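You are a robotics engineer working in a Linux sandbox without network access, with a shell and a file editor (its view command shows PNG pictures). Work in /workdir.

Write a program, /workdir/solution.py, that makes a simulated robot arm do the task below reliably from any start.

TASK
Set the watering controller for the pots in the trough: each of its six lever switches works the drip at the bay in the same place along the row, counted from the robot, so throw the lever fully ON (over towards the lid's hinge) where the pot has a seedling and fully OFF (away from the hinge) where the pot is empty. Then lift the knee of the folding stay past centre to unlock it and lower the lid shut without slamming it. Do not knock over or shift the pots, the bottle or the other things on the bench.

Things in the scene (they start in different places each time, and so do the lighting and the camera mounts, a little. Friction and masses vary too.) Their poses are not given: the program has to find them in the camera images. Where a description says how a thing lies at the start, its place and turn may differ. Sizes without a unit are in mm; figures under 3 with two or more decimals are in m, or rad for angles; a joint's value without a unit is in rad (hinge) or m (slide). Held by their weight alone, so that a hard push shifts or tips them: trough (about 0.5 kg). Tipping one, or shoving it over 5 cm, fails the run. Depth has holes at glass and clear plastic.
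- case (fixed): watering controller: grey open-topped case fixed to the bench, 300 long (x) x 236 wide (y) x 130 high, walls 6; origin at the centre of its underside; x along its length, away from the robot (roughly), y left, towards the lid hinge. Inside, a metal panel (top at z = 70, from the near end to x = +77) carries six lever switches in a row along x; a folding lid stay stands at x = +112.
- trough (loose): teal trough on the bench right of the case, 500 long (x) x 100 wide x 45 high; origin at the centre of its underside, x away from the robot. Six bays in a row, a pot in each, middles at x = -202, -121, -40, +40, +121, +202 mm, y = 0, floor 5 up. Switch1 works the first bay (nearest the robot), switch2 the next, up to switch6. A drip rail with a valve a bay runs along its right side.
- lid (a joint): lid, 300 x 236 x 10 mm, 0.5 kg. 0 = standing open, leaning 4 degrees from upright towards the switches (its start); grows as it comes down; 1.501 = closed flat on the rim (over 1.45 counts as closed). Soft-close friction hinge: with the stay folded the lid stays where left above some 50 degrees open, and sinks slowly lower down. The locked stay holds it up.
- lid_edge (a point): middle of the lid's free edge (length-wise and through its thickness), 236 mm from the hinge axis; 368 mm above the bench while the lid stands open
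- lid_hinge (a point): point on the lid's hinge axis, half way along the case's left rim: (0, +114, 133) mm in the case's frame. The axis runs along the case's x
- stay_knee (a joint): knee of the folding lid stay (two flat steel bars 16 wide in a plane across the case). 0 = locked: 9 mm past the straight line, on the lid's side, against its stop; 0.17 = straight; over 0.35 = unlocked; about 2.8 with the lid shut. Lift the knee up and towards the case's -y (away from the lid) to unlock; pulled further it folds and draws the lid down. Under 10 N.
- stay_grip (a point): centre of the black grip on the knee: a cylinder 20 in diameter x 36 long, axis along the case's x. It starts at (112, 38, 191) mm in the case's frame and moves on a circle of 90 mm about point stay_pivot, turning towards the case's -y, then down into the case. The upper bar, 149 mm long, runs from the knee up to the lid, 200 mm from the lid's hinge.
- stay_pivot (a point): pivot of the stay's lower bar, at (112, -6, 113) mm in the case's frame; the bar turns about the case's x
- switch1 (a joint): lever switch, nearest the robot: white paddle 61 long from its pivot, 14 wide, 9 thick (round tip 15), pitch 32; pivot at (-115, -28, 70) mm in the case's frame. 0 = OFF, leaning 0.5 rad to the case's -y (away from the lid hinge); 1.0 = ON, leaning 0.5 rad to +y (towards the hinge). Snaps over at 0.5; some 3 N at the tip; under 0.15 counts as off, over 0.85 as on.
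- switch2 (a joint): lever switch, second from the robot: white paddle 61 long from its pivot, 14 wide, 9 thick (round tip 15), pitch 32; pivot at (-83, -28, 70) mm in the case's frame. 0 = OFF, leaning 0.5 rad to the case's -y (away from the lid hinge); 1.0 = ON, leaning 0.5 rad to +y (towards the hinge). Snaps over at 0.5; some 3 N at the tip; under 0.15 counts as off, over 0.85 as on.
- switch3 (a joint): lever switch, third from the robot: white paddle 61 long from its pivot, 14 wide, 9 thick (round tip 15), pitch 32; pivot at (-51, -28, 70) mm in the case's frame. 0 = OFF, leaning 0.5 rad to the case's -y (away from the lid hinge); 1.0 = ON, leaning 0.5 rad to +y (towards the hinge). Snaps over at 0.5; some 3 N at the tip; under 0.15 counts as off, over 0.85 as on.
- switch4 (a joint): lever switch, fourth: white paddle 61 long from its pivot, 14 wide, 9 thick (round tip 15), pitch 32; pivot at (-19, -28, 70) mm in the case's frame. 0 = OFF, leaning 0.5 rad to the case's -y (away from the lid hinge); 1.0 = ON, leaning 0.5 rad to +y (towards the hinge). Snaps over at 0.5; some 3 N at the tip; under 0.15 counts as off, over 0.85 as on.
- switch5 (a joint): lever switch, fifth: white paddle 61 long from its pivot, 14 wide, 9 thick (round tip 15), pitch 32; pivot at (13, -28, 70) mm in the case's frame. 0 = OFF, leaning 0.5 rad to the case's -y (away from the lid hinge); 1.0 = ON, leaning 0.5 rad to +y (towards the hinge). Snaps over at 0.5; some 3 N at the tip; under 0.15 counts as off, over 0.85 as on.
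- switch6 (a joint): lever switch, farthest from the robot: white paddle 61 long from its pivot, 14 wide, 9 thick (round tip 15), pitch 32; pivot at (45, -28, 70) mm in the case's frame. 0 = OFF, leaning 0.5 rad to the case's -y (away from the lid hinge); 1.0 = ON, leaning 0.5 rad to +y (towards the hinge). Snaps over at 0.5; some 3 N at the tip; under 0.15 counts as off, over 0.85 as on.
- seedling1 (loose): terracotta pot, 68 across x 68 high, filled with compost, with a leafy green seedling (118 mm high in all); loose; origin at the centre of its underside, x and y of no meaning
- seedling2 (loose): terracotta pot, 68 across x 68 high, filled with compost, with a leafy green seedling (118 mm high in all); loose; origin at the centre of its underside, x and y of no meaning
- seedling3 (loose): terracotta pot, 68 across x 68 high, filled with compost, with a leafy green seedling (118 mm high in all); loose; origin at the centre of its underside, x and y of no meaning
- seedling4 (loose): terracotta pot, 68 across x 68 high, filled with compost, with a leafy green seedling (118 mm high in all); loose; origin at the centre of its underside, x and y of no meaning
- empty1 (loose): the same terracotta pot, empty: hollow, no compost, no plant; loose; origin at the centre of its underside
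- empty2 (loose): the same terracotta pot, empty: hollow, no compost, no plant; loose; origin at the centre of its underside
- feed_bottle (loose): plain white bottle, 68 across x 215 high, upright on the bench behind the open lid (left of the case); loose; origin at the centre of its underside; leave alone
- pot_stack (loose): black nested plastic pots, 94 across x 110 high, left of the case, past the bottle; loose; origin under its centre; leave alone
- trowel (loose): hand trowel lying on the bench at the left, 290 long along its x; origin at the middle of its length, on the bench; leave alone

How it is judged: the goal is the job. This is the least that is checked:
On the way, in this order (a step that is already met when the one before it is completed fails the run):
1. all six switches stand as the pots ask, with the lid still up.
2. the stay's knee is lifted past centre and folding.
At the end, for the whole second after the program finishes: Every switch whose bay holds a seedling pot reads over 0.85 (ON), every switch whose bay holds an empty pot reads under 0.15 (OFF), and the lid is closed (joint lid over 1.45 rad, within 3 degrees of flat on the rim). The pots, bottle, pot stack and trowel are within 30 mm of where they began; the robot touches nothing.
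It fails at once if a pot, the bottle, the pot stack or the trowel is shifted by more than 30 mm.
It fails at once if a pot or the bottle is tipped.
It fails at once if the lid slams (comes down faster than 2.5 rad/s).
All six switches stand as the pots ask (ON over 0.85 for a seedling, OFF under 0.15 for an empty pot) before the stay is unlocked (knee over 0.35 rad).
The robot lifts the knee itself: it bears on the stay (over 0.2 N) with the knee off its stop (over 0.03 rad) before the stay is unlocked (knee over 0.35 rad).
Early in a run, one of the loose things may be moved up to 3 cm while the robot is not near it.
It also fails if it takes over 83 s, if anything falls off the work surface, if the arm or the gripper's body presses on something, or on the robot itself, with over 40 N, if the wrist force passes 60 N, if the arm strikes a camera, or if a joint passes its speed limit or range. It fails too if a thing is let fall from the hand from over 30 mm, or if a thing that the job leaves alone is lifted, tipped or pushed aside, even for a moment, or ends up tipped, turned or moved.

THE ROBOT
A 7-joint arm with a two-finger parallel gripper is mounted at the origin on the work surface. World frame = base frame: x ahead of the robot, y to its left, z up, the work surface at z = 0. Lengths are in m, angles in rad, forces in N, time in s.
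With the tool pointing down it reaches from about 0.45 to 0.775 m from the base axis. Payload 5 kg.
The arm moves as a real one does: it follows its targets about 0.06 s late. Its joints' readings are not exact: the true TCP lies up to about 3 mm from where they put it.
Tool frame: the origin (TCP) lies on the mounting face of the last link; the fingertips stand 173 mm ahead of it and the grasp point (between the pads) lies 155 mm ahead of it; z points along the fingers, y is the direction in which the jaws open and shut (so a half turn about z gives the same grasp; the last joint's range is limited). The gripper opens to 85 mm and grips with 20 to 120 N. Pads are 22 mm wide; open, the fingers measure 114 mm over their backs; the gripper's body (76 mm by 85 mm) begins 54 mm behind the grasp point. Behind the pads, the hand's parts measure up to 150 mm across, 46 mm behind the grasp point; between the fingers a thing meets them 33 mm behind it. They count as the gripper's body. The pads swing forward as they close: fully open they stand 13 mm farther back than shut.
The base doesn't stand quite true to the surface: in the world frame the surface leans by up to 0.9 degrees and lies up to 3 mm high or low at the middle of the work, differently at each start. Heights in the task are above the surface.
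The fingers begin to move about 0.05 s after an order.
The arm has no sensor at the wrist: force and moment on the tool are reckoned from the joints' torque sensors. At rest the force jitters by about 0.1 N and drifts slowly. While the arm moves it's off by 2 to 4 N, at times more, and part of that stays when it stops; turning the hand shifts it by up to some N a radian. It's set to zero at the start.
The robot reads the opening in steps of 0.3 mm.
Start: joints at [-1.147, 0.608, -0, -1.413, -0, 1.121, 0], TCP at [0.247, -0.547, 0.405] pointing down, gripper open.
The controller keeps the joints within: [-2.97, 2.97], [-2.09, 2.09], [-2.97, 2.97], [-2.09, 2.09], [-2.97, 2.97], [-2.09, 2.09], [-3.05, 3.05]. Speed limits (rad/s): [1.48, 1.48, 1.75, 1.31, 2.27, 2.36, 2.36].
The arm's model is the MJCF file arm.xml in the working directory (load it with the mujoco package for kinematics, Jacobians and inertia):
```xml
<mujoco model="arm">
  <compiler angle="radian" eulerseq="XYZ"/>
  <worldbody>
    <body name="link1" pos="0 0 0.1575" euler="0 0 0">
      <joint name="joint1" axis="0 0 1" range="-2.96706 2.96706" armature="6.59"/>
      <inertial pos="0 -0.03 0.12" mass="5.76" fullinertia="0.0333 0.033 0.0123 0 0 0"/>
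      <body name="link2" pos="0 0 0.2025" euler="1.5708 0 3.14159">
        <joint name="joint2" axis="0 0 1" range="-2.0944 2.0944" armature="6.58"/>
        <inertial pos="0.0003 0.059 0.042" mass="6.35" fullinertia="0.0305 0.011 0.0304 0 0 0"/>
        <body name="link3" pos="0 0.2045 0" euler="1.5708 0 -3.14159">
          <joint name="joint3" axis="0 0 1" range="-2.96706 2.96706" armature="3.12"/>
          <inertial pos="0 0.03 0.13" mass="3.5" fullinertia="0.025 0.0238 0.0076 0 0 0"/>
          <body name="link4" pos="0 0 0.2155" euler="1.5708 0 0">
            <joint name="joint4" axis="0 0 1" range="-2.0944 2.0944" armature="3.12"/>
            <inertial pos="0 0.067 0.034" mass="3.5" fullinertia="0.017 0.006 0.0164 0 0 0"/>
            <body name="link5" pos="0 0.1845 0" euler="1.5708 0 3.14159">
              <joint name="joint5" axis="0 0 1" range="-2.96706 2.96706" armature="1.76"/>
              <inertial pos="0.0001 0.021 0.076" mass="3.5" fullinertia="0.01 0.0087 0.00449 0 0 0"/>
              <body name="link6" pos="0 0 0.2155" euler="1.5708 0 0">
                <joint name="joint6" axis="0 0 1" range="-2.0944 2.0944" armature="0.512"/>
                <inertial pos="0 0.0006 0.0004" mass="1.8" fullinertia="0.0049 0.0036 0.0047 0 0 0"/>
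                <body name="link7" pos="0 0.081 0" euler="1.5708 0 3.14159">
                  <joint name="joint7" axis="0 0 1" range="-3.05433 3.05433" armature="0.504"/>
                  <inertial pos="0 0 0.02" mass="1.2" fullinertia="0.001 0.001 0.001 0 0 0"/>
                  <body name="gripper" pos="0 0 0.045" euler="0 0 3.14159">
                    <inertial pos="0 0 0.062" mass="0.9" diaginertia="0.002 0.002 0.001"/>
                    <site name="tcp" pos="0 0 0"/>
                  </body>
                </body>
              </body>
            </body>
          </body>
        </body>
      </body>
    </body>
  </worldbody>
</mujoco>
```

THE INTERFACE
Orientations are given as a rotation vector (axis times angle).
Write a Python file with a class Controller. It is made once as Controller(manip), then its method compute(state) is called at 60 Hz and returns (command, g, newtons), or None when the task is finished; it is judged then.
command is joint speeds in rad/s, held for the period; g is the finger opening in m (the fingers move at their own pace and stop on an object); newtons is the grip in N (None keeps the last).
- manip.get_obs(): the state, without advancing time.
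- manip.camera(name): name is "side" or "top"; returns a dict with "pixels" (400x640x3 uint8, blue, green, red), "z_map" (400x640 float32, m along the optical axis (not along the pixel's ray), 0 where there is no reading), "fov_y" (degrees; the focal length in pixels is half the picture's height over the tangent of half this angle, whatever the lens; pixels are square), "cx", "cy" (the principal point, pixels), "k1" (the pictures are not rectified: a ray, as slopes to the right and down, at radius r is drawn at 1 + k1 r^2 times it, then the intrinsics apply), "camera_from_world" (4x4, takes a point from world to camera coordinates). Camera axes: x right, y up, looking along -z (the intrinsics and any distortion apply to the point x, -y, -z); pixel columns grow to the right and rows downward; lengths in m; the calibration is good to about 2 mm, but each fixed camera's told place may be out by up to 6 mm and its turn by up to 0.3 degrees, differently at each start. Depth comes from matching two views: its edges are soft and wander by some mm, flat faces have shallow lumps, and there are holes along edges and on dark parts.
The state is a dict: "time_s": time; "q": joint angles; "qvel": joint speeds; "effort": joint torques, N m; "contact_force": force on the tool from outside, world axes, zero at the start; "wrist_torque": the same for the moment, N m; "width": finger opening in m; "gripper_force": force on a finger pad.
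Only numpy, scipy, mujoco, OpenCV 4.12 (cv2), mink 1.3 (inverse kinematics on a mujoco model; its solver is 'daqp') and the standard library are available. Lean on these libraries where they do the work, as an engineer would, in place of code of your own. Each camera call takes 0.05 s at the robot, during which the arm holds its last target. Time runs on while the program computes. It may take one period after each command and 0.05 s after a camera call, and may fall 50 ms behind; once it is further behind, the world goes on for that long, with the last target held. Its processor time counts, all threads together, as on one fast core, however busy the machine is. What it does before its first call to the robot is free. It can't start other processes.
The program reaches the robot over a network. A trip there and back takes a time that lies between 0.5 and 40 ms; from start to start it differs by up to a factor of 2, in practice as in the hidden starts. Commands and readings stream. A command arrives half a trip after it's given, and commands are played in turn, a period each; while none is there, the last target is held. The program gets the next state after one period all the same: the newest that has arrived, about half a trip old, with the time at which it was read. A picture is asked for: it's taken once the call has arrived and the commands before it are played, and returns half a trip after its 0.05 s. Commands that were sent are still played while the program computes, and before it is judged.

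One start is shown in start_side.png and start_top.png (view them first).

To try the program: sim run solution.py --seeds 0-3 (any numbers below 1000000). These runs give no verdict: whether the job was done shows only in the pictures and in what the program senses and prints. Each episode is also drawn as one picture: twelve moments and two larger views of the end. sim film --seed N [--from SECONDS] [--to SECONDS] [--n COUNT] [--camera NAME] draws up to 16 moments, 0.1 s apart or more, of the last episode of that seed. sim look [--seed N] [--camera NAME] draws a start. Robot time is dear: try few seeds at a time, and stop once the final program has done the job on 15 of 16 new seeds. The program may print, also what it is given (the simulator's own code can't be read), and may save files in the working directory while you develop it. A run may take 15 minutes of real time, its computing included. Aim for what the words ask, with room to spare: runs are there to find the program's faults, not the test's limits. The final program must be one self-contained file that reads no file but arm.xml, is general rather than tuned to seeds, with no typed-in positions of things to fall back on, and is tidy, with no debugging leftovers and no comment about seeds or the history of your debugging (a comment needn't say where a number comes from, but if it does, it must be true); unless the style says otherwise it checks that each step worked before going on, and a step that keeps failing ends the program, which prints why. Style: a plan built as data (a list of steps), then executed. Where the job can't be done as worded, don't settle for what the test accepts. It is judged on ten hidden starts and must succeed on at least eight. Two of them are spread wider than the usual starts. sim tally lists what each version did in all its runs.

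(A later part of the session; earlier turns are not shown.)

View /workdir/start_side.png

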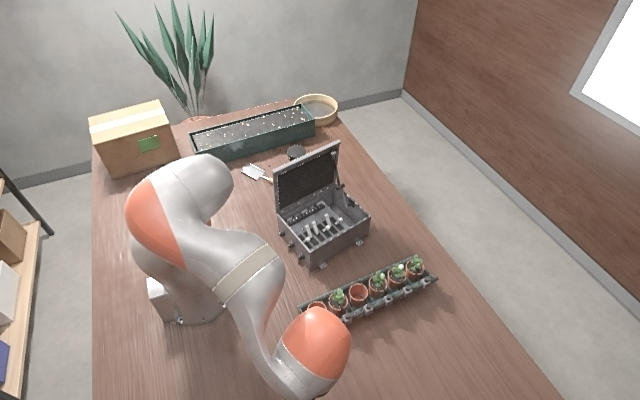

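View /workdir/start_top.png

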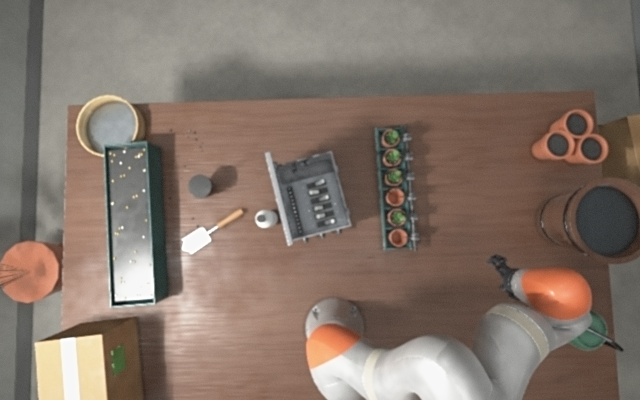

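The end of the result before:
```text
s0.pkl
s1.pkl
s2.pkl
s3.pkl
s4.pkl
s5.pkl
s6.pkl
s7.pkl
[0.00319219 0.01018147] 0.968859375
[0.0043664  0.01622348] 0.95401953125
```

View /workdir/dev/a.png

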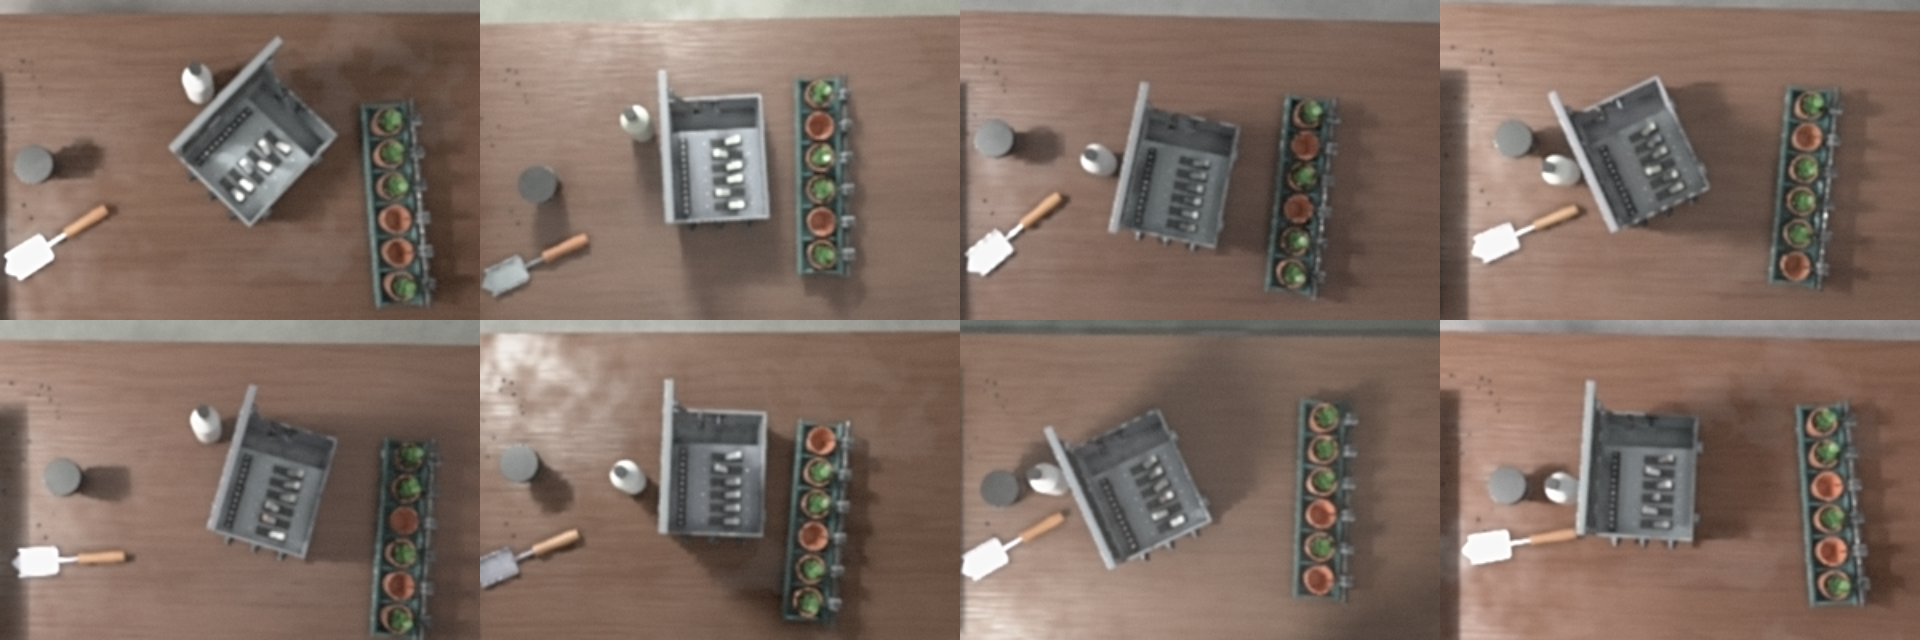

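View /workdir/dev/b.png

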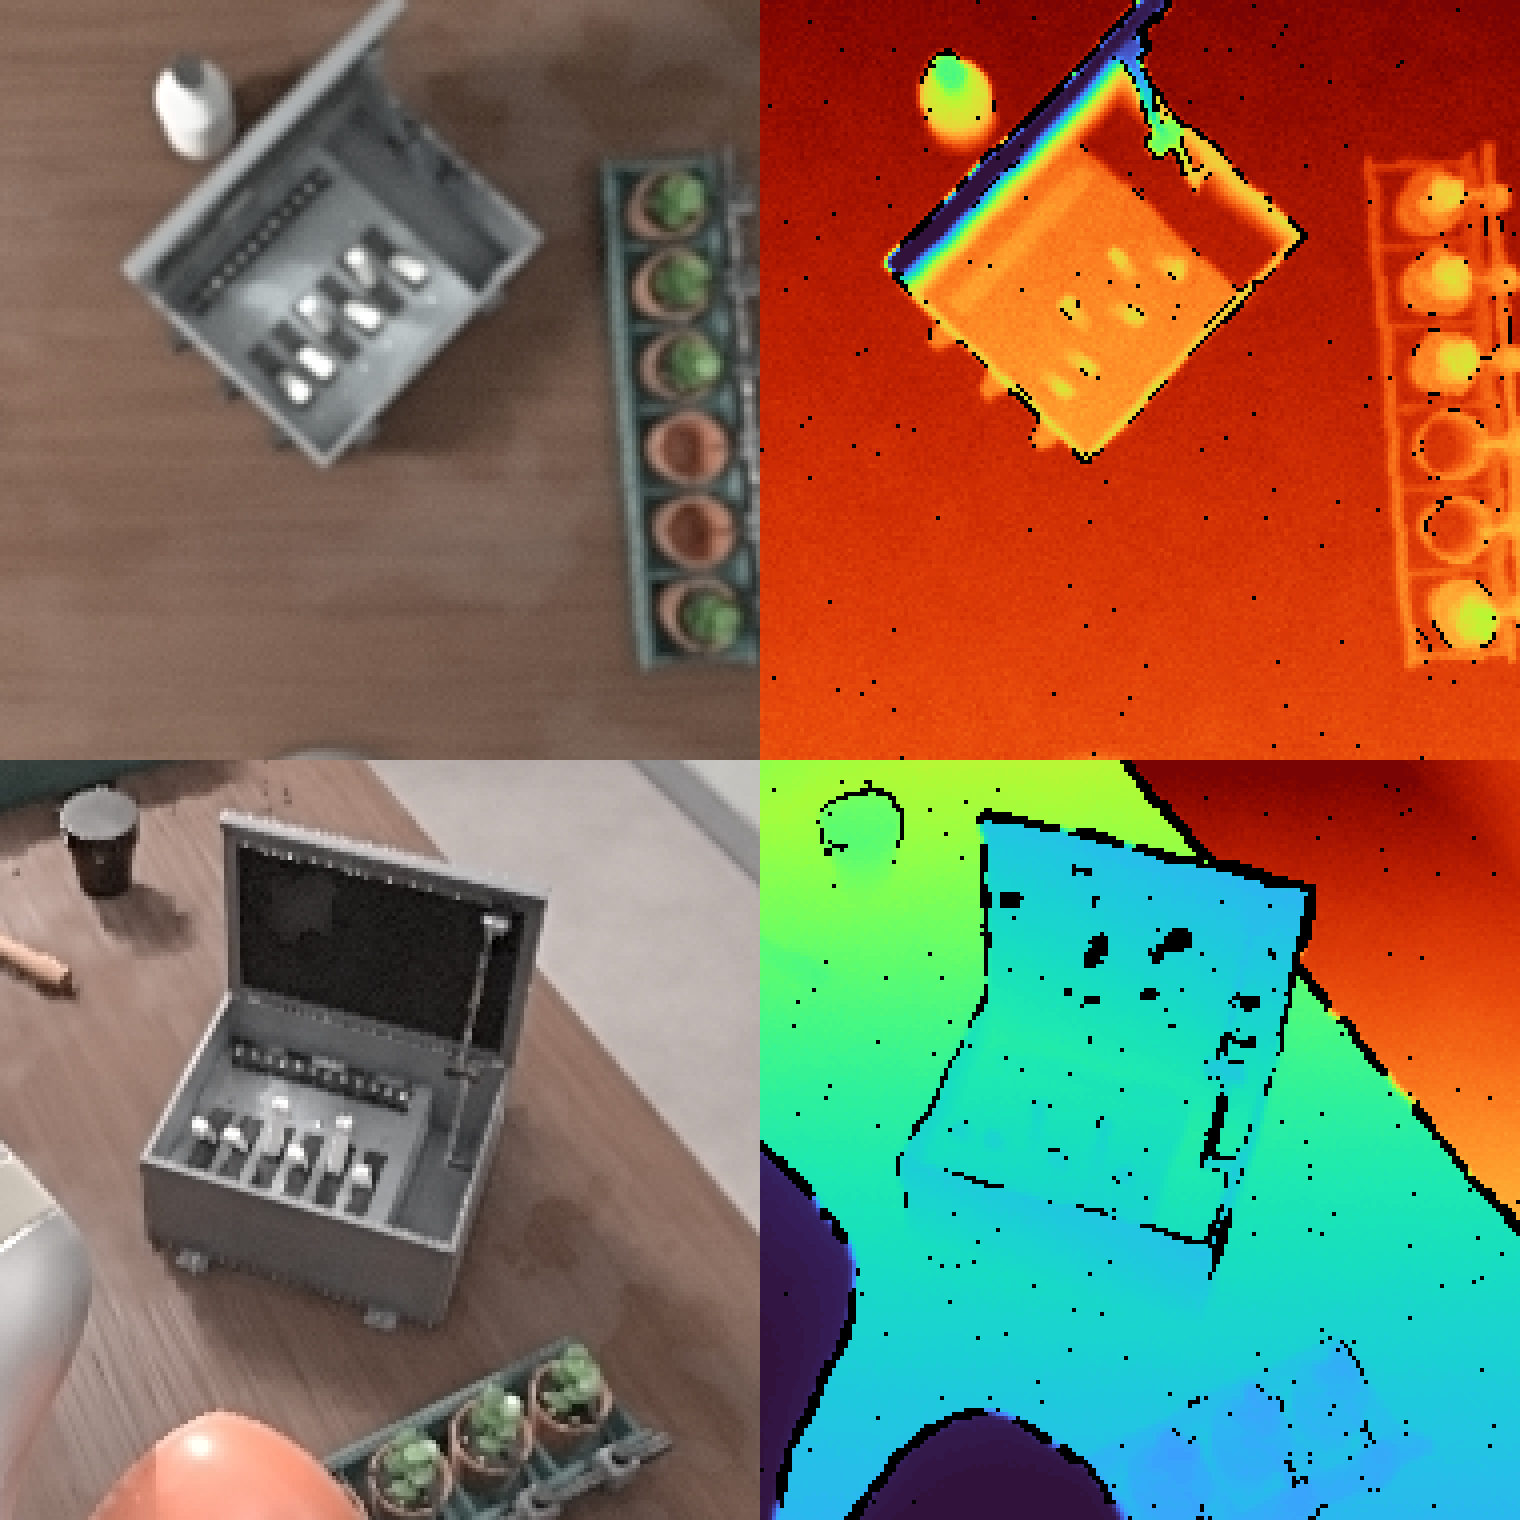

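```bash
cd /workdir; cat > dev/p.py <<'E'
import pickle,numpy as np,cv2,time
from scipy.optimize import least_squares
from scipy.spatial.transform import Rotation as Rot
def cloud(fr):
    f=fr[0]; z=np.stack([a['z_map'] for a in fr]); n=(z>0).sum(0); z=z.sum(0)/np.maximum(n,1)
    col=np.mean([a['pixels'] for a in fr],0)
    v,u=np.mgrid[:400,:640]; F=200/np.tan(np.radians(f['fov_y'])/2)
    d=np.stack([(u-f['cx'])/F,(v-f['cy'])/F],-1); r=d
    for _ in range(4): r=d/(1+f['k1']*(r**2).sum(-1,keepdims=True))
    P=np.stack([r[...,0]*z,-r[...,1]*z,-z],-1); T=np.linalg.inv(f['camera_from_world'])
    P=P@T[:3,:3].T+T[:3,3]; m=(n>len(fr)/2)&(P[...,0]>.2)&(P[...,0]<1)&(abs(P[...,1])<.7)&(P[...,2]>-.05)
    return P[m],col[m],T[:3,3]
def plane(P):
    m=abs(P[:,2])<.03
    for t in(.012,.006,.005):
        A=np.c_[P[:,:2],np.ones(len(P))]; c=np.linalg.lstsq(A[m],P[m,2],rcond=None)[0]; m=abs(A@c-P[:,2])<t
    return c
if __name__=='__main__':
  tiles=[];AL={'top':[],'side':[]}
  for i in range(8):
    d=pickle.load(open(f'data/s{i}.pkl','rb'))
    for c in('top','side'):
        P,C,e=cloud(d[c]); pl=plane(P); print(i,c,e.round(3),np.degrees(pl[:2]).round(2),(pl@[.55,0,1]).round(4))
        n=np.array([-pl[0],-pl[1],1]);R=Rot.align_vectors([n],[[0,0,1]])[0].as_matrix()
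        P=(P-[0,0,pl[2]])@R
        if c=='top':
            L=P[(P[:,2]>.35)&(P[:,2]<.39)&(P[:,1]>-.25)&(P[:,0]>.3)]
            mu=L.mean(0);ax=np.linalg.svd((L-mu)[:,:2],full_matrices=False)[2][0];ax*=np.sign(ax[0]);s=(L-mu)[:,:2]@ax
            ay=np.array([-ax[1],ax[0]]);o=mu[:2]+ax*(s.min()+s.max())/2-.0975*ay
            print('   case',o.round(3),np.degrees(np.arctan2(ax[1],ax[0])).round(1),np.ptp(s))
        Q=np.c_[(P[:,:2]-o)@ax,(P[:,:2]-o)@ay,P[:,2]];m=(abs(Q[:,0])<.2)&(abs(Q[:,1])<.18)&(Q[:,2]<.4)
        AL[c].append((Q[m],C[m]))
  im=np.full((1300,1700,3),255,np.uint8)
  for k,i in enumerate((0,1)):
   for c,col in(('top',(255,0,0)),('side',(0,0,255))):
    Q,C=AL[c][i]
    for q in Q:
        cv2.circle(im,(int(280+q[1]*1500),int(620+650*k-q[2]*1500)),1,col,-1)
        cv2.circle(im,(int(850+q[0]*1500),int(620+650*k-q[2]*1500)),1,col,-1)
        if .09<q[2]<.25: cv2.circle(im,(int(1430+q[0]*1500),int(320+650*k-q[1]*1500)),1,col,-1)
  cv2.imwrite('dev/a.png',im)
E
python dev/p.py
```

View /workdir/dev/a.png

```text
0 top [0.439 0.036 1.359] [-0.1   0.56] 0.0054
   case [ 0.606 -0.011] -44.3 0.2957570647581236
0 side [ 0.152 -0.795  1.19 ] [-0.32  0.57] -0.001
1 top [0.438 0.059 1.379] [-0.84  0.25] 0.0009
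   case [0.573 0.058] 2.3 0.2914789027146034
1 side [ 0.166 -0.77   1.214] [-0.89 -0.16] -0.0057
2 top [0.429 0.061 1.382] [0.27 0.63] -0.0013
   case [0.535 0.083] -10.9 0.2942570063398504
2 side [ 0.144 -0.78   1.22 ] [0.32 0.64] -0.0026
3 top [0.425 0.052 1.38 ] [0.77 0.06] -0.0002
   case [0.566 0.16 ] 26.6 0.2938292247904415
3 side [ 0.113 -0.766  1.183] [ 0.83 -0.1 ] -0.0051
4 top [0.434 0.049 1.385] [-0.67 -0.16] -0.0051
   case [ 0.567 -0.027] -16.1 0.2990478765571575
4 side [ 0.177 -0.795  1.231] [-0.66 -0.05] -0.001
5 top [0.431 0.052 1.368] [-0.09  0.77] -0.005
   case [0.579 0.047] -2.6 0.2936681627060533
5 side [ 0.134 -0.79   1.202] [-0.03  0.83] 0.0057
6 top [0.473 0.04  1.374] [-0.6 -0.1] 0.0011
   case [0.56  0.175] 26.6 0.2932024601961394
6 side [ 0.164 -0.788  1.211] [-0.44  0.05] -0.0003
7 top [0.408 0.032 1.362] [0.56 0.66] 0.001
   case [0.579 0.141] -1.4 0.2954478492151245
7 side [ 0.124 -0.804  1.203] [0.31 0.65] 0.0012
```

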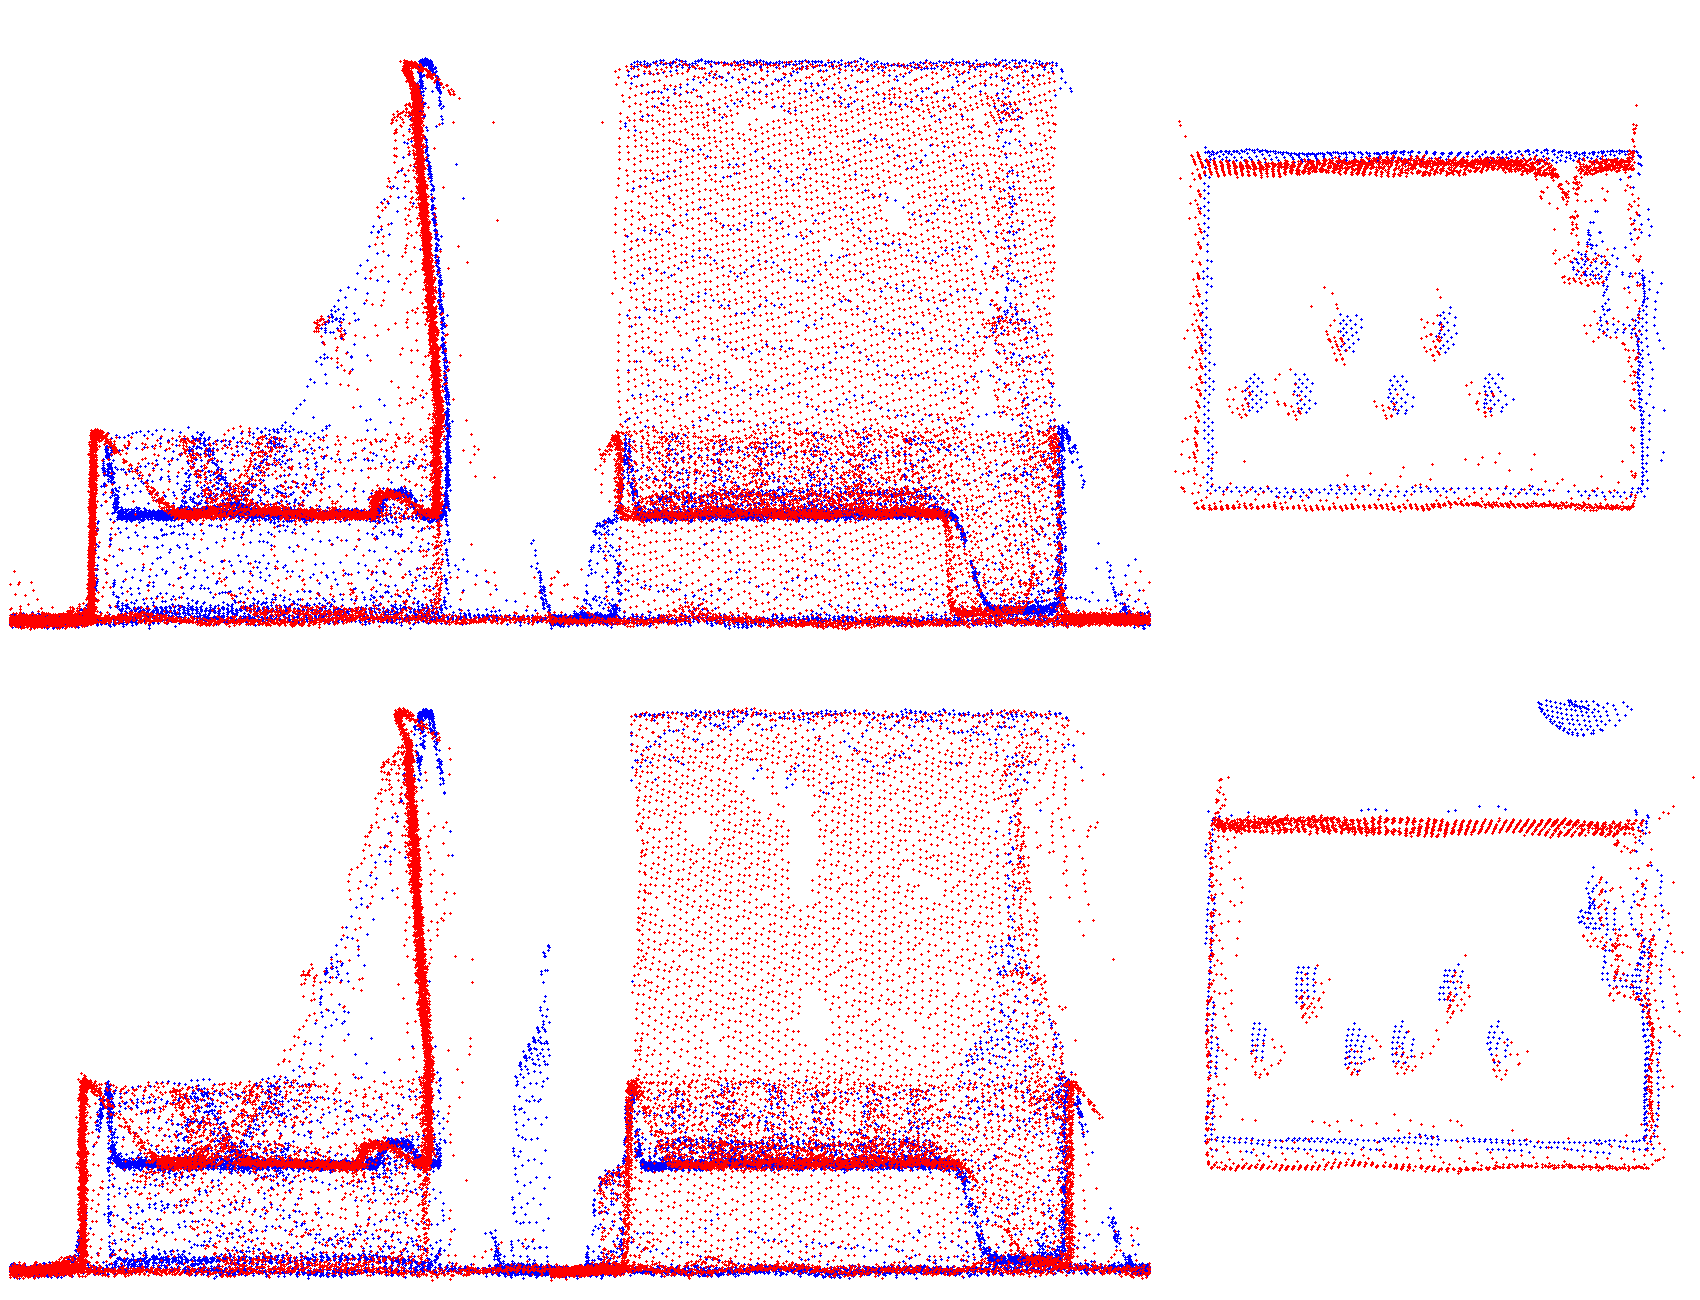

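```bash
cd /workdir; cat > solution.py <<'E'
"""Set the watering controller's switches from the pots, unlock the lid stay and shut the lid.

The cameras find the case, the pots and the levers; three touches on the case take out the
cameras' error. The job is a list of steps, each with an action and a check (see build_plan).
Lengths are in m. Points are in the case's frame unless said otherwise.
"""
from collections import deque
from dataclasses import dataclass
from typing import Callable

import cv2
import mink
import mujoco
import numpy as np
from scipy.optimize import least_squares
from scipy.spatial.transform import Rotation

DT = 1 / 60
X, Y, Z = np.eye(3)

# The case and its parts.
HALF_LENGTH, HALF_WIDTH, RIM_Z, WALL = 0.150, 0.118, 0.130, 0.006
INNER_X, INNER_Y = HALF_LENGTH - WALL, HALF_WIDTH - WALL
PANEL_Z, PANEL_END_X = 0.070, 0.077
SWITCH_X = -0.115 + 0.032 * np.arange(6)
SWITCH_Y, LEVER_LEAN, LEVER_HALF_THICKNESS = -0.028, 0.5, 0.0045
HINGE = np.array([0.0, 0.114, 0.133])
LID_WIDTH, LID_HALF_THICKNESS, LID_SHUT = 0.236, 0.005, 1.501
STAY_PIVOT = np.array([0.112, -0.006, 0.113])
STAY_GRIP = np.array([0.112, 0.038, 0.191])
STAY_GRIP_LENGTH = 0.036

# The trough.
TROUGH_LENGTH = 0.500
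BAY_X = np.array([-0.202, -0.121, -0.040, 0.040, 0.121, 0.202])

# The robot.
SPEED_LIMITS = np.array([1.48, 1.48, 1.75, 1.31, 2.27, 2.36, 2.36])
FINGERTIP, GRASP_POINT, WRIST_TO_TIP = 0.173, 0.155, 0.299
PAD_HALF_WIDTH, TIP_HALF_THICKNESS = 0.011, 0.008
MIN_WRIST_RADIUS = 0.46

# How the job is done.
TRAVEL_SPEED, NEAR_SPEED, TOUCH_SPEED, TURN_SPEED = 0.32, 0.10, 0.012, 1.0
TOUCH_FORCE, BLOCKED_FORCE = 4.0, 25.0
CLEAR_Z = 0.160          # fingertip height that clears the rim and the levers
THROW_Z = 0.108          # fingertip height while it pushes a lever
CAMERA_ERROR = 0.018     # how far the case may be from where the cameras put it
STAY_SWING = np.radians(55)
LID_PUSH_RADIUS, LID_SPEED = 0.210, 0.35


class StepFailed(Exception):
    """An action or its check went wrong; the message says how."""


def require(condition, reason):
    if not condition:
        raise StepFailed(reason)


@dataclass
class Frame:
    """A rigid frame given in the world."""
    origin: np.ndarray
    rotation: Rotation

    def to_world(self, points):
        return self.rotation.apply(points) + self.origin

    def to_local(self, points):
        return self.rotation.inv().apply(points - self.origin)

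    def moved(self, x, y, yaw):
        return Frame(self.to_world([x, y, 0.0]), self.rotation * Rotation.from_rotvec(yaw * Z))


def lid_axes(angle):
    """Unit vectors from the hinge to the free edge, and out of the lid's outer face."""
    rise = LID_SHUT - angle
    return np.array([0, -np.cos(rise), np.sin(rise)]), np.array([0, np.sin(rise), np.cos(rise)])


# ---------------------------------------------------------------------------------- perception

@dataclass
class View:
    """What one camera sees of the work area, in world coordinates."""
    points: np.ndarray
    hsv: np.ndarray
    eye: np.ndarray


def take_view(manip, camera, count=4):
    """Average a few pictures into a coloured point cloud."""
    shots = [manip.camera(camera) for _ in range(count)]
    shot = shots[0]
    depths = np.stack([s["z_map"] for s in shots])
    readings = (depths > 0).sum(axis=0)
    rows, cols = np.nonzero(readings > count / 2)
    depth = depths.sum(axis=0)[rows, cols] / readings[rows, cols]
    focal = depths.shape[1] / 2 / np.tan(np.radians(shot["fov_y"]) / 2)
    matrix = np.array([[focal, 0, shot["cx"]], [0, focal, shot["cy"]], [0, 0, 1]])
    pixels = np.column_stack([cols, rows]).astype(np.float32)[:, None]
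    slopes = cv2.undistortPoints(pixels, matrix, np.array([shot["k1"], 0, 0, 0]))[:, 0]
    local = np.column_stack([slopes[:, 0], -slopes[:, 1], -np.ones(len(depth))]) * depth[:, None]
    pose = np.linalg.inv(shot["camera_from_world"])
    points = local @ pose[:3, :3].T + pose[:3, 3]
    colour = np.mean([s["pixels"] for s in shots], axis=0).astype(np.uint8)
    hsv = cv2.cvtColor(colour, cv2.COLOR_BGR2HSV)[rows, cols]
    ahead = np.all((points > [0.15, -0.75, -0.04]) & (points < [1.05, 0.75, 0.42]), axis=1)
    return View(points[ahead], hsv[ahead], pose[:3, 3])


def find_bench(view):
    """A frame on the bench top, under the world's origin."""
    basis = np.column_stack([view.points[:, :2], np.ones(len(view.points))])
    height, plane = view.points[:, 2], np.zeros(3)
    for band in (0.030, 0.012, 0.006, 0.005):
        near = abs(basis @ plane - height) < band
        plane = np.linalg.lstsq(basis[near], height[near], rcond=None)[0]
    return Frame(plane[2] * Z, Rotation.from_rotvec([plane[1], -plane[0], 0.0]))


def oblongs(xy, cell=0.01):
    """Split plane points into clusters: (centre, yaw of the long side, length, width, members)."""
    if len(xy) == 0:
        return
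    cells = ((xy - xy.min(axis=0)) / cell).astype(int)
    grid = np.zeros(cells.max(axis=0) + 1, np.uint8)
    grid[tuple(cells.T)] = 1
    count, labels = cv2.connectedComponents(cv2.dilate(grid, np.ones((2, 2), np.uint8)))
    for label in range(1, count):
        members = labels[tuple(cells.T)] == label
        if members.sum() < 40:
            continue
        centre, (length, width), degrees = cv2.minAreaRect(xy[members].astype(np.float32))
        if width > length:
            length, width, degrees = width, length, degrees + 90
        yield np.array(centre), np.radians((degrees + 90) % 180 - 90), length, width, members


def find_open_lid(view, bench):
    """A rough frame for the case, from the top edge of its standing lid."""
    points = bench.to_local(view.points)
    edge = HINGE + LID_WIDTH * lid_axes(0.0)[0]
    high = points[abs(points[:, 2] - edge[2]) < 0.025]
    strips = [(abs(length - 2 * HALF_LENGTH), centre, yaw)
              for centre, yaw, length, width, _ in oblongs(high[:, :2])
              if abs(length - 2 * HALF_LENGTH) < 0.05 and width < 0.05]
    require(strips, "no open lid in sight")
    _, centre, yaw = min(strips, key=lambda strip: strip[0])
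    return bench.moved(*centre, yaw).moved(0.0, -edge[1], 0.0)


def case_faces():
    """Rectangles of the open case: (centre, axes with the outward normal last, half sizes)."""
    faces = []
    for sign in (-1, 1):
        for along, across, reach, span in ((X, Y, HALF_WIDTH, HALF_LENGTH),
                                           (Y, X, HALF_LENGTH, HALF_WIDTH)):
            out, middle = sign * across, RIM_Z / 2
            faces.append((reach * out + middle * Z, [along, Z, out], [span, middle]))
            faces.append(((reach - WALL) * out + middle * Z, [along, Z, -out], [span, middle]))
            faces.append(((reach - WALL / 2) * out + RIM_Z * Z, [along, out, Z], [span, WALL / 2]))
    faces.append(([(PANEL_END_X - INNER_X) / 2, 0, PANEL_Z], [X, Y, Z],
                  [(PANEL_END_X + INNER_X) / 2, INNER_Y]))
    up, out = lid_axes(0.0)
    for sign in (-1, 1):
        faces.append((HINGE + LID_WIDTH / 2 * up + sign * LID_HALF_THICKNESS * out,
                      [X, up, sign * out], [HALF_LENGTH, LID_WIDTH / 2]))
    faces.append((HINGE + LID_WIDTH * up, [X, out, up], [HALF_LENGTH, LID_HALF_THICKNESS]))
    return [(np.array(centre), np.array(axes), np.array([*half, 0.0]))
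            for centre, axes, half in faces]


def fit_case(view, rough):
    """Slide and turn the case's faces onto the view's points."""
    points = rough.to_local(view.points)
    points = points[np.all(abs(points - 0.21 * Z) < [0.175, 0.143, 0.19], axis=1)]
    require(len(points) > 500, "too little of the case in sight")
    points = points[::len(points) // 2500 + 1]
    eye = rough.to_local(view.eye)
    faces = [face for face in case_faces() if (eye - face[0]) @ face[1][2] > 0]

    def distances(pose):
        local = Rotation.from_rotvec(-pose[2] * Z).apply(points - [pose[0], pose[1], 0.0])
        gaps = [np.maximum(abs((local - centre) @ axes.T) - half, 0) for centre, axes, half in faces]
        return np.linalg.norm(gaps, axis=2).min(axis=0)

    pose = np.zeros(3)
    for scale in (0.006, 0.002):
        pose = least_squares(distances, pose, loss="cauchy", f_scale=scale, max_nfev=15,
                             x_scale=[1, 1, 7], ftol=1e-4).x
    require(np.mean(distances(pose) < 0.005) > 0.55, "what is in sight does not fit the case")
    return rough.moved(*pose)


def read_pots(view, case):
    """For each bay, counted from the robot, whether its pot holds a seedling."""
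    points = case.to_local(view.points)
    in_case = np.all(abs(points[:, :2]) < [HALF_LENGTH + 0.025, HALF_WIDTH + 0.015], axis=1)
    standing = (points[:, 2] > 0.025) & (points[:, 2] < 0.135) & ~in_case
    xy, height = view.points[standing, :2], points[standing, 2]
    hue, saturation, _ = view.hsv[standing].T
    teal = (hue > 72) & (hue < 105) & (saturation > 35)
    leaf = (hue > 30) & (hue < 70) & (saturation > 50)
    clay = ((hue < 18) | (hue > 172)) & (saturation > 70)
    troughs = [((clay & members).sum(), centre, yaw, members)
               for centre, yaw, length, width, members in oblongs(xy)
               if abs(length - TROUGH_LENGTH) < 0.06 and width < 0.2 and (teal & members).sum() > 30]
    require(troughs, "no trough in sight")
    _, centre, yaw, members = max(troughs, key=lambda trough: trough[0])
    along = (xy - centre) @ [np.cos(yaw), np.sin(yaw)]
    across = (xy - centre) @ [-np.sin(yaw), np.cos(yaw)]
    pots = members & (clay | leaf) & (height > 0.045)
    require(pots.sum() > 100, "no pots in the trough")
    middle = np.mean(np.percentile(across[pots], [3, 97]))
    seedlings = []
    for number, x in enumerate(BAY_X, 1):
        radius = np.hypot(along - x, across - middle)
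        require((pots & (radius < 0.042)).sum() > 10, f"no pot in sight in bay {number}")
        green = (leaf & (radius < 0.035)).sum()
        tall = ((height > 0.080) & (radius < 0.025)).sum()
        seedlings.append(bool(green >= 8 and tall >= 8 or green >= 25))
    return seedlings


def read_levers(view, case):
    """Each switch's joint value (0 is OFF, 1 is ON), or nan where the lever is not seen."""
    points = case.to_local(view.points)
    values = []
    for x in SWITCH_X:
        dx, dy, dz = (points - [x, SWITCH_Y, PANEL_Z]).T
        lever = (abs(dx) < 0.012) & (abs(dy) < 0.045) & (dz > 0.030) & (dz < 0.072)
        lean = np.median(np.arctan2(dy[lever], dz[lever])) if lever.sum() >= 4 else np.nan
        values.append(LEVER_LEAN + lean)
    return np.array(values)


def read_lid(view, case):
    """The lid's joint value, from the slope of its outer face; the lid must be well down."""
    dx, dy, dz = (case.to_local(view.points) - HINGE).T
    face = (abs(dx) < 0.12) & (dy < -0.03) & (dy > -0.20) & (dz > -0.015)
    require(face.sum() > 500, "the lid is not seen over the case")
    return LID_SHUT + np.arctan(np.polyfit(dy[face], dz[face], 1)[0])


# -------------------------------------------------------------------------------------- motion

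def smooth(phase):
    """Minimum-jerk progress from 0 to 1."""
    return phase ** 3 * (10 - 15 * phase + 6 * phase ** 2)


class Arm:
    """Moves the shut fingertips' point in the world. Motions are generators of joint speeds."""

    def __init__(self, state):
        spec = mujoco.MjSpec.from_file("arm.xml")
        spec.body("gripper").add_site(name="tip", pos=[0, 0, FINGERTIP])
        model = spec.compile()
        self.state = state
        self.opening, self.grip = state["width"], 40.0
        self.target = mink.Configuration(model, np.array(state["q"]))
        self.sensed = mink.Configuration(model)
        self.tip_task = mink.FrameTask("tip", "site", position_cost=1.0, orientation_cost=0.3)
        self.elbow_task = mink.PostureTask(model, cost=[0, 0, 0.003, 0, 0, 0, 0])
        self.elbow_task.set_target(np.zeros(model.nq))
        speeds = {model.joint(i).name: 0.8 * limit for i, limit in enumerate(SPEED_LIMITS)}
        self.limits = [mink.ConfigurationLimit(model, min_distance_from_limits=0.05),
                       mink.VelocityLimit(model, speeds)]
        self.home = self.pose()

    @staticmethod
    def _tip(configuration):
        pose = configuration.get_transform_frame_to_world("tip", "site")
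        return Frame(pose.translation().copy(), Rotation.from_matrix(pose.rotation().as_matrix()))

    def pose(self):
        """Where the tip has been ordered to be."""
        return self._tip(self.target)

    def position(self):
        """Where the joints' readings put the tip."""
        self.sensed.update(np.array(self.state["q"]))
        return self._tip(self.sensed).origin

    def force(self):
        return np.array(self.state["contact_force"])

    def _towards(self, point, rotation):
        """Joint speeds that take the tip to a nearby pose in one period."""
        self.tip_task.set_target(mink.SE3.from_rotation_and_translation(
            mink.SO3.from_matrix(rotation.as_matrix()), point))
        speeds = mink.solve_ik(self.target, [self.tip_task, self.elbow_task], DT, "daqp",
                               damping=1e-4, limits=self.limits)
        self.target.integrate_inplace(speeds, DT)
        return speeds

    def wait(self, seconds):
        for _ in range(round(seconds / DT)):
            yield np.zeros(7)

    def fingers(self, opening, grip):
        """Order an opening and wait until the fingers stand still."""
        self.opening, self.grip = opening, grip
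        widths = deque(maxlen=12)
        for _ in range(round(2.0 / DT)):
            widths.append(self.state["width"])
            if len(widths) == widths.maxlen and np.ptp(widths) < 0.0005:
                break
            yield np.zeros(7)

    def follow(self, path, seconds):
        """Track path(progress) -> (point, rotation); if something is in the way, back off."""
        ticks, free, sent = int(np.ceil(seconds / DT)), self.force(), deque(maxlen=30)
        for tick in range(1, ticks + 1):
            if np.linalg.norm(self.force() - free) > BLOCKED_FORCE:
                for speeds in reversed(sent):
                    self.target.integrate_inplace(-speeds / 2, DT)
                    yield -speeds / 2
                raise StepFailed("the hand met something in its way")
            point, rotation = path(smooth(tick / ticks))
            sent.append(self._towards(point, rotation))
            yield sent[-1]
        for _ in range(60):
            if np.linalg.norm(self.pose().origin - point) < 0.001:
                return
            yield self._towards(point, rotation)
        raise StepFailed("the place is out of the arm's reach")

    def move(self, goal, speed):
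        """Go straight to a pose at the given mean speed."""
        start = self.pose()
        shift = goal.origin - start.origin
        turn = (goal.rotation * start.rotation.inv()).as_rotvec()
        length = np.linalg.norm(shift)
        seconds = max(length / speed, np.linalg.norm(turn) / TURN_SPEED, 2 * np.sqrt(length), 0.1)
        yield from self.follow(
            lambda s: (start.origin + s * shift, Rotation.from_rotvec(s * turn) * start.rotation),
            seconds)

    def touch(self, direction, reach):
        """Creep along a direction until something resists; ease off and return where it was.

        The force reading shifts when the arm sets off, so a touch is a quick rise over the
        recent readings, or a large one over the first.
        """
        yield from self.wait(0.15)
        start, free = self.pose(), -self.force() @ direction
        recent = deque(maxlen=24)
        for tick in range(1, round(reach / TOUCH_SPEED / DT) + 1):
            resistance = -self.force() @ direction - free
            if tick * DT > 0.25:
                recent.append(resistance)
            if resistance > 2.5 * TOUCH_FORCE or resistance - min(recent, default=np.inf) > TOUCH_FORCE:
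                contact = self.position()
                yield from self.move(Frame(contact - 0.004 * direction, start.rotation), NEAR_SPEED)
                return contact
            yield self._towards(start.origin + tick * DT * TOUCH_SPEED * direction, start.rotation)
        raise StepFailed("nothing was felt where a surface should be")


# -------------------------------------------------------------------------------------- skills

class Job:
    """The actions and checks that steps are made of, and what they have found out."""

    def __init__(self, manip, arm):
        self.manip, self.arm = manip, arm
        self.case = None          # the case as the arm finds it
        self.case_in_top = None   # the case as the top camera places it
        self.seedlings = None
        self.levers = None

    def hand(self, point, jaws, tilt=0.0):
        """World pose of the tip at a point, pointing down, with the jaws along "x" or "y".

        The hand is tilted away from the lid by `tilt`, and away from the robot as far as needed
        for the elbow not to fold up to its limit.
        """
        spin = Rotation.from_euler("yz", [np.pi, np.pi / 2 if jaws == "x" else 0.0])
        tilted = Rotation.from_rotvec(tilt * X) * spin
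        wrist = self.case.to_world(point - WRIST_TO_TIP * tilted.apply(Z))
        shortfall = MIN_WRIST_RADIUS - np.linalg.norm(wrist - 0.36 * Z)
        lean = Rotation.from_rotvec(np.clip(shortfall / WRIST_TO_TIP, 0.0, 0.35) * Y)
        return Frame(self.case.to_world(point), self.case.rotation * lean * tilted)

    def tip(self):
        return self.case.to_local(self.arm.pose().origin)

    def rise(self, height):
        pose = self.arm.pose()
        gap = height - self.tip()[2]
        if gap > 0.002:
            goal = Frame(pose.origin + gap * self.case.rotation.apply(Z), pose.rotation)
            yield from self.arm.move(goal, TRAVEL_SPEED)

    def reach_down(self, point, jaws, tilt=0.0):
        """Bring the shut fingers over the rim and the levers, then down to a point."""
        self.arm.opening = 0.0
        yield from self.rise(CLEAR_Z)
        goal = self.hand(point, jaws, tilt)
        above = self.case.to_world([point[0], point[1], max(point[2], CLEAR_Z)])
        yield from self.arm.move(Frame(above, goal.rotation), TRAVEL_SPEED)
        yield from self.arm.move(goal, NEAR_SPEED)

    def feel(self, direction, reach):
        contact = yield from self.arm.touch(self.case.rotation.apply(direction), reach)
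        return self.case.to_local(contact)

    def stand_back(self):
        """Return to the start pose, which leaves the cameras a clear view."""
        yield from self.rise(CLEAR_Z + 0.02)
        yield from self.arm.move(self.arm.home, TRAVEL_SPEED)
        yield from self.arm.wait(0.1)

    def survey(self):
        """Find the case in both cameras, and read the pots and the levers."""
        yield from self.arm.wait(0.1)
        top, side = take_view(self.manip, "top"), take_view(self.manip, "side")
        self.case_in_top = fit_case(top, find_open_lid(top, find_bench(top)))
        side_bench = find_bench(side)
        x, y, _ = side_bench.to_local(self.case_in_top.origin)
        yaw = (side_bench.rotation.inv() * self.case_in_top.rotation).as_rotvec()[2]
        fits = [self.case_in_top, fit_case(side, side_bench.moved(x, y, yaw))]
        self.case = Frame(np.mean([fit.origin for fit in fits], axis=0),
                          Rotation.concatenate([fit.rotation for fit in fits]).mean())
        self.seedlings = read_pots(top, self.case_in_top)
        self.levers = read_levers(top, self.case_in_top)

    def locate(self, spot, direction, jaws):
        """Touch the case where the tip should stop at `spot`, and shift the case to match."""
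        spot = np.array(spot)
        yield from self.reach_down(spot - CAMERA_ERROR * direction, jaws)
        contact = yield from self.feel(direction, 2 * CAMERA_ERROR)
        error = (contact - spot) @ direction
        require(abs(error) < CAMERA_ERROR - 0.002, f"the case was felt {error * 1000:.0f} mm off")
        self.case = Frame(self.case.to_world(error * direction), self.case.rotation)

    def throw(self, index, on):
        """Push a lever over with the shut fingers until it is felt to stand on its stop."""
        sign, tilt = (1, np.radians(6)) if on else (-1, np.radians(16))
        start = np.array([SWITCH_X[index], SWITCH_Y - sign * 0.056, THROW_Z])
        at_stop = ((THROW_Z - PANEL_Z) * np.tan(LEVER_LEAN)
                   - LEVER_HALF_THICKNESS / np.cos(LEVER_LEAN) - TIP_HALF_THICKNESS)
        yield from self.reach_down(start, "y", tilt)
        nearly = self.case.to_world([start[0], SWITCH_Y + sign * (at_stop - 0.008), THROW_Z])
        yield from self.arm.move(Frame(nearly, self.arm.pose().rotation), 0.07)
        contact = yield from self.feel(sign * Y, 0.016)
        short = at_stop - sign * (contact[1] - SWITCH_Y)
        require(short < 0.006, f"the lever stopped {short * 1000:.0f} mm short")

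    def wrong_levers(self):
        """Indices of the levers that were last seen not to stand as their pots ask."""
        right = abs(self.levers - np.array(self.seedlings, float)) < 0.25
        return [int(index) for index in np.flatnonzero(~right)]

    def look_at_levers(self):
        yield from self.stand_back()
        self.levers = read_levers(take_view(self.manip, "top"), self.case_in_top)

    def check_levers(self):
        wrong = [index + 1 for index in self.wrong_levers()]
        require(not wrong, f"switches {wrong} do not stand as their pots ask")

    def unlock_stay(self):
        """Pinch the knee's grip by its ends and swing it about the stay's pivot."""
        tilt = np.radians(40)
        rotation = self.hand(STAY_GRIP, "x", tilt).rotation
        forward = rotation.apply(Z)

        def on_grip(swing, back=0.0):
            grip = STAY_PIVOT + Rotation.from_rotvec(swing * X).apply(STAY_GRIP - STAY_PIVOT)
            return self.case.to_world(grip) + (FINGERTIP - GRASP_POINT - back) * forward

        def holding():
            return abs(self.arm.state["width"] - STAY_GRIP_LENGTH) < 0.005

        self.arm.opening = STAY_GRIP_LENGTH + 0.030
        yield from self.arm.move(Frame(on_grip(0.0, back=0.07), rotation), TRAVEL_SPEED)
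        yield from self.arm.move(Frame(on_grip(0.0), rotation), 0.07)
        yield from self.arm.fingers(0.0, 25.0)
        require(holding(), "the fingers did not close on the knee's grip")
        yield from self.arm.follow(lambda s: (on_grip(s * STAY_SWING), rotation), 3.0)
        held = holding()
        yield from self.arm.fingers(STAY_GRIP_LENGTH + 0.030, 25.0)
        yield from self.arm.move(Frame(on_grip(STAY_SWING, back=0.06), rotation), NEAR_SPEED)
        require(held, "the knee's grip slipped from the fingers")

    def lower_lid(self):
        """Lead the lid down its arc with the fingertips on its outer face, and press it home."""
        def on_lid(angle):
            along, out = lid_axes(angle)
            return HINGE + LID_PUSH_RADIUS * along + LID_HALF_THICKNESS * out + PAD_HALF_WIDTH * Y

        def arc(progress):
            pose = self.hand(on_lid(first + progress * (last - first)), "x")
            return pose.origin, pose.rotation

        first, last, over = 0.1, LID_SHUT - 0.06, 0.395
        self.arm.opening, self.arm.grip = 0.0, 40.0
        behind = on_lid(first)
        yield from self.arm.move(self.hand(np.array([0.0, self.tip()[1], over]), "x"), TRAVEL_SPEED)
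        yield from self.arm.move(self.hand(np.array([0.0, behind[1], over]), "x"), TRAVEL_SPEED)
        yield from self.arm.move(self.hand(behind, "x"), NEAR_SPEED)
        yield from self.arm.follow(arc, (last - first) / LID_SPEED * 1.5)
        contact = yield from self.feel(-Z, 0.025)
        gap = contact[2] - RIM_Z - 2 * LID_HALF_THICKNESS
        require(gap < 0.006, f"the lid stopped {gap * 1000:.0f} mm above the rim")

    def check_lid(self):
        angle = read_lid(take_view(self.manip, "top"), self.case_in_top)
        require(abs(angle - LID_SHUT) < 0.04, f"the lid stands at {angle:.2f} rad, not shut")


# ---------------------------------------------------------------------------------------- plan

@dataclass
class Step:
    """An action and its arguments. The action, or the check after it, raises StepFailed."""
    name: str
    action: Callable
    args: tuple = ()
    check: Callable = None
    remedy: Callable = None   # gives the steps to take before another try
    tries: int = 3


def throw_steps(job):
    return [Step(f"throw switch {index + 1} {'ON' if job.seedlings[index] else 'OFF'}",
                 job.throw, (index, job.seedlings[index]), tries=2)
            for index in job.wrong_levers()]


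def build_plan(job):
    """The steps that follow the survey. The touches are made in the empty far right corner."""
    touch_z = RIM_Z - 0.014
    return [
        Step("feel the right wall", job.locate,
             ((0.100, PAD_HALF_WIDTH - INNER_Y, touch_z), -Y, "x")),
        Step("feel the rim", job.locate, ((0.100, WALL / 2 - HALF_WIDTH, RIM_Z), -Z, "x")),
        Step("feel the far wall", job.locate,
             ((INNER_X - PAD_HALF_WIDTH, -0.080, touch_z), X, "y")),
        *throw_steps(job),
        Step("look at the switches", job.look_at_levers, check=job.check_levers,
             remedy=lambda: throw_steps(job)),
        Step("unlock the stay", job.unlock_stay),
        Step("lower the lid", job.lower_lid),
        Step("look at the lid", job.stand_back, check=job.check_lid),
    ]


def execute(steps):
    for step in steps:
        for attempt in range(1, step.tries + 1):
            try:
                yield from step.action(*step.args)
                if step.check:
                    step.check()
            except StepFailed as failure:
                if attempt == step.tries:
                    raise StepFailed(f"{step.name}: {failure}") from None
                print(f"{step.name}: {failure}; trying again")
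                if step.remedy:
                    yield from execute(step.remedy())
            else:
                print(f"{step.name}: done")
                break


class Controller:
    def __init__(self, manip):
        self.arm = Arm(manip.get_obs())
        self.job = Job(manip, self.arm)
        self.run = self._run()

    def _run(self):
        try:
            yield from execute([Step("survey the bench", self.job.survey)])
            yield from execute(build_plan(self.job))
        except StepFailed as failure:
            print(f"Stopped. {failure}")

    def compute(self, state):
        self.arm.state = state
        speeds = next(self.run, None)
        return None if speeds is None else (speeds, self.arm.opening, self.arm.grip)
E
cat > dev/off.py <<'E'
import sys,pickle,time,glob; sys.path.insert(0,'.')
import numpy as np, solution as S
np.set_printoptions(precision=2,suppress=True,linewidth=160)
class M:
    def __init__(s,d): s.d=d; s.k=0
    def camera(s,n): s.k+=1; return s.d[n][s.k%4]
    def get_obs(s): return s.d['st']
if __name__=='__main__':
  for f in sorted(glob.glob('data/s*.pkl')):
    d=pickle.load(open(f,'rb')); c=S.Controller(M(d)); j=c.job
    t=time.process_time(); list(j.survey()); t=time.process_time()-t
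    print(f,round(t,2),j.case.origin*1e3,j.case.rotation.as_rotvec(degrees=True),'top-mean',j.case.to_local(j.case_in_top.origin)*1e3,(j.case.rotation.inv()*j.case_in_top.rotation).as_rotvec(degrees=True),np.array(j.seedlings,int),j.levers)
  print(c.arm.home.origin,c.arm.home.rotation.as_matrix())
E
python dev/off.py
```

```text
data/s0.pkl 1.32 [600.21  -7.78   1.94] [  0.46   0.42 -44.4 ] top-mean [3.72 2.97 3.26] [ 0.07 -0.09 -0.03] [1 0 0 1 1 1] [ 0.04 -0.03  0.96  0.02  0.96  0.03]
data/s1.pkl 1.29 [574.58  52.19  -2.79] [0.06 0.86 1.82] top-mean [-1.61  4.76  3.47] [ 0.2  -0.03  0.19] [1 0 1 1 0 1] [0.04 0.95 0.04 0.08 0.96 0.08]
data/s2.pkl 1.63 [534.07  86.28  -1.16] [  0.66  -0.25 -10.7 ] top-mean [ 1.76 -4.39  0.69] [-0.01  0.03  0.  ] [1 1 0 1 0 1] [0.02 0.   0.03 0.01 0.   0.02]
data/s3.pkl 1.5 [566.47 160.27  -2.53] [-0.21 -0.79 26.27] top-mean [ 0.42 -1.36  2.63] [ 0.08 -0.01  0.08] [0 1 1 1 0 1] [-0.01  0.04  0.98  0.04  0.03  0.05]
data/s4.pkl 1.46 [565.32 -25.83  -3.27] [ -0.19   0.65 -15.54] top-mean [ 1.43 -3.47 -2.02] [-0.05 -0.01 -0.16] [1 0 1 0 1 1] [0.03 1.03 1.02 0.03 0.1  0.08]
data/s5.pkl 1.49 [575.62  45.65   0.89] [ 0.8   0.06 -2.47] top-mean [ 1.85 -0.26 -5.4 ] [-0.03  0.03  0.19] [1 1 0 1 1 0] [0.08 0.08 0.1  0.05 1.03 0.01]
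data/s6.pkl 1.53 [560.97 179.66   0.14] [ 0.09  0.51 25.92] top-mean [-4.4  -3.51  0.44] [-0.04  0.1   0.07] [0 1 0 1 1 1] [ 0.04  0.97  0.04 -0.01  0.01  0.03]
data/s7.pkl 1.35 [574.92 145.71   2.96] [ 0.66 -0.43 -1.57] top-mean [ 3.27 -2.92 -0.05] [ 0.01 -0.12 -0.1 ] [1 0 1 0 1 1] [-0.04  0.96  0.44  0.01  0.97  0.02]
[ 0.25 -0.55  0.23] [[ 0.41 -0.91 -0.  ]
 [-0.91 -0.41  0.  ]
 [-0.   -0.   -1.  ]]
```

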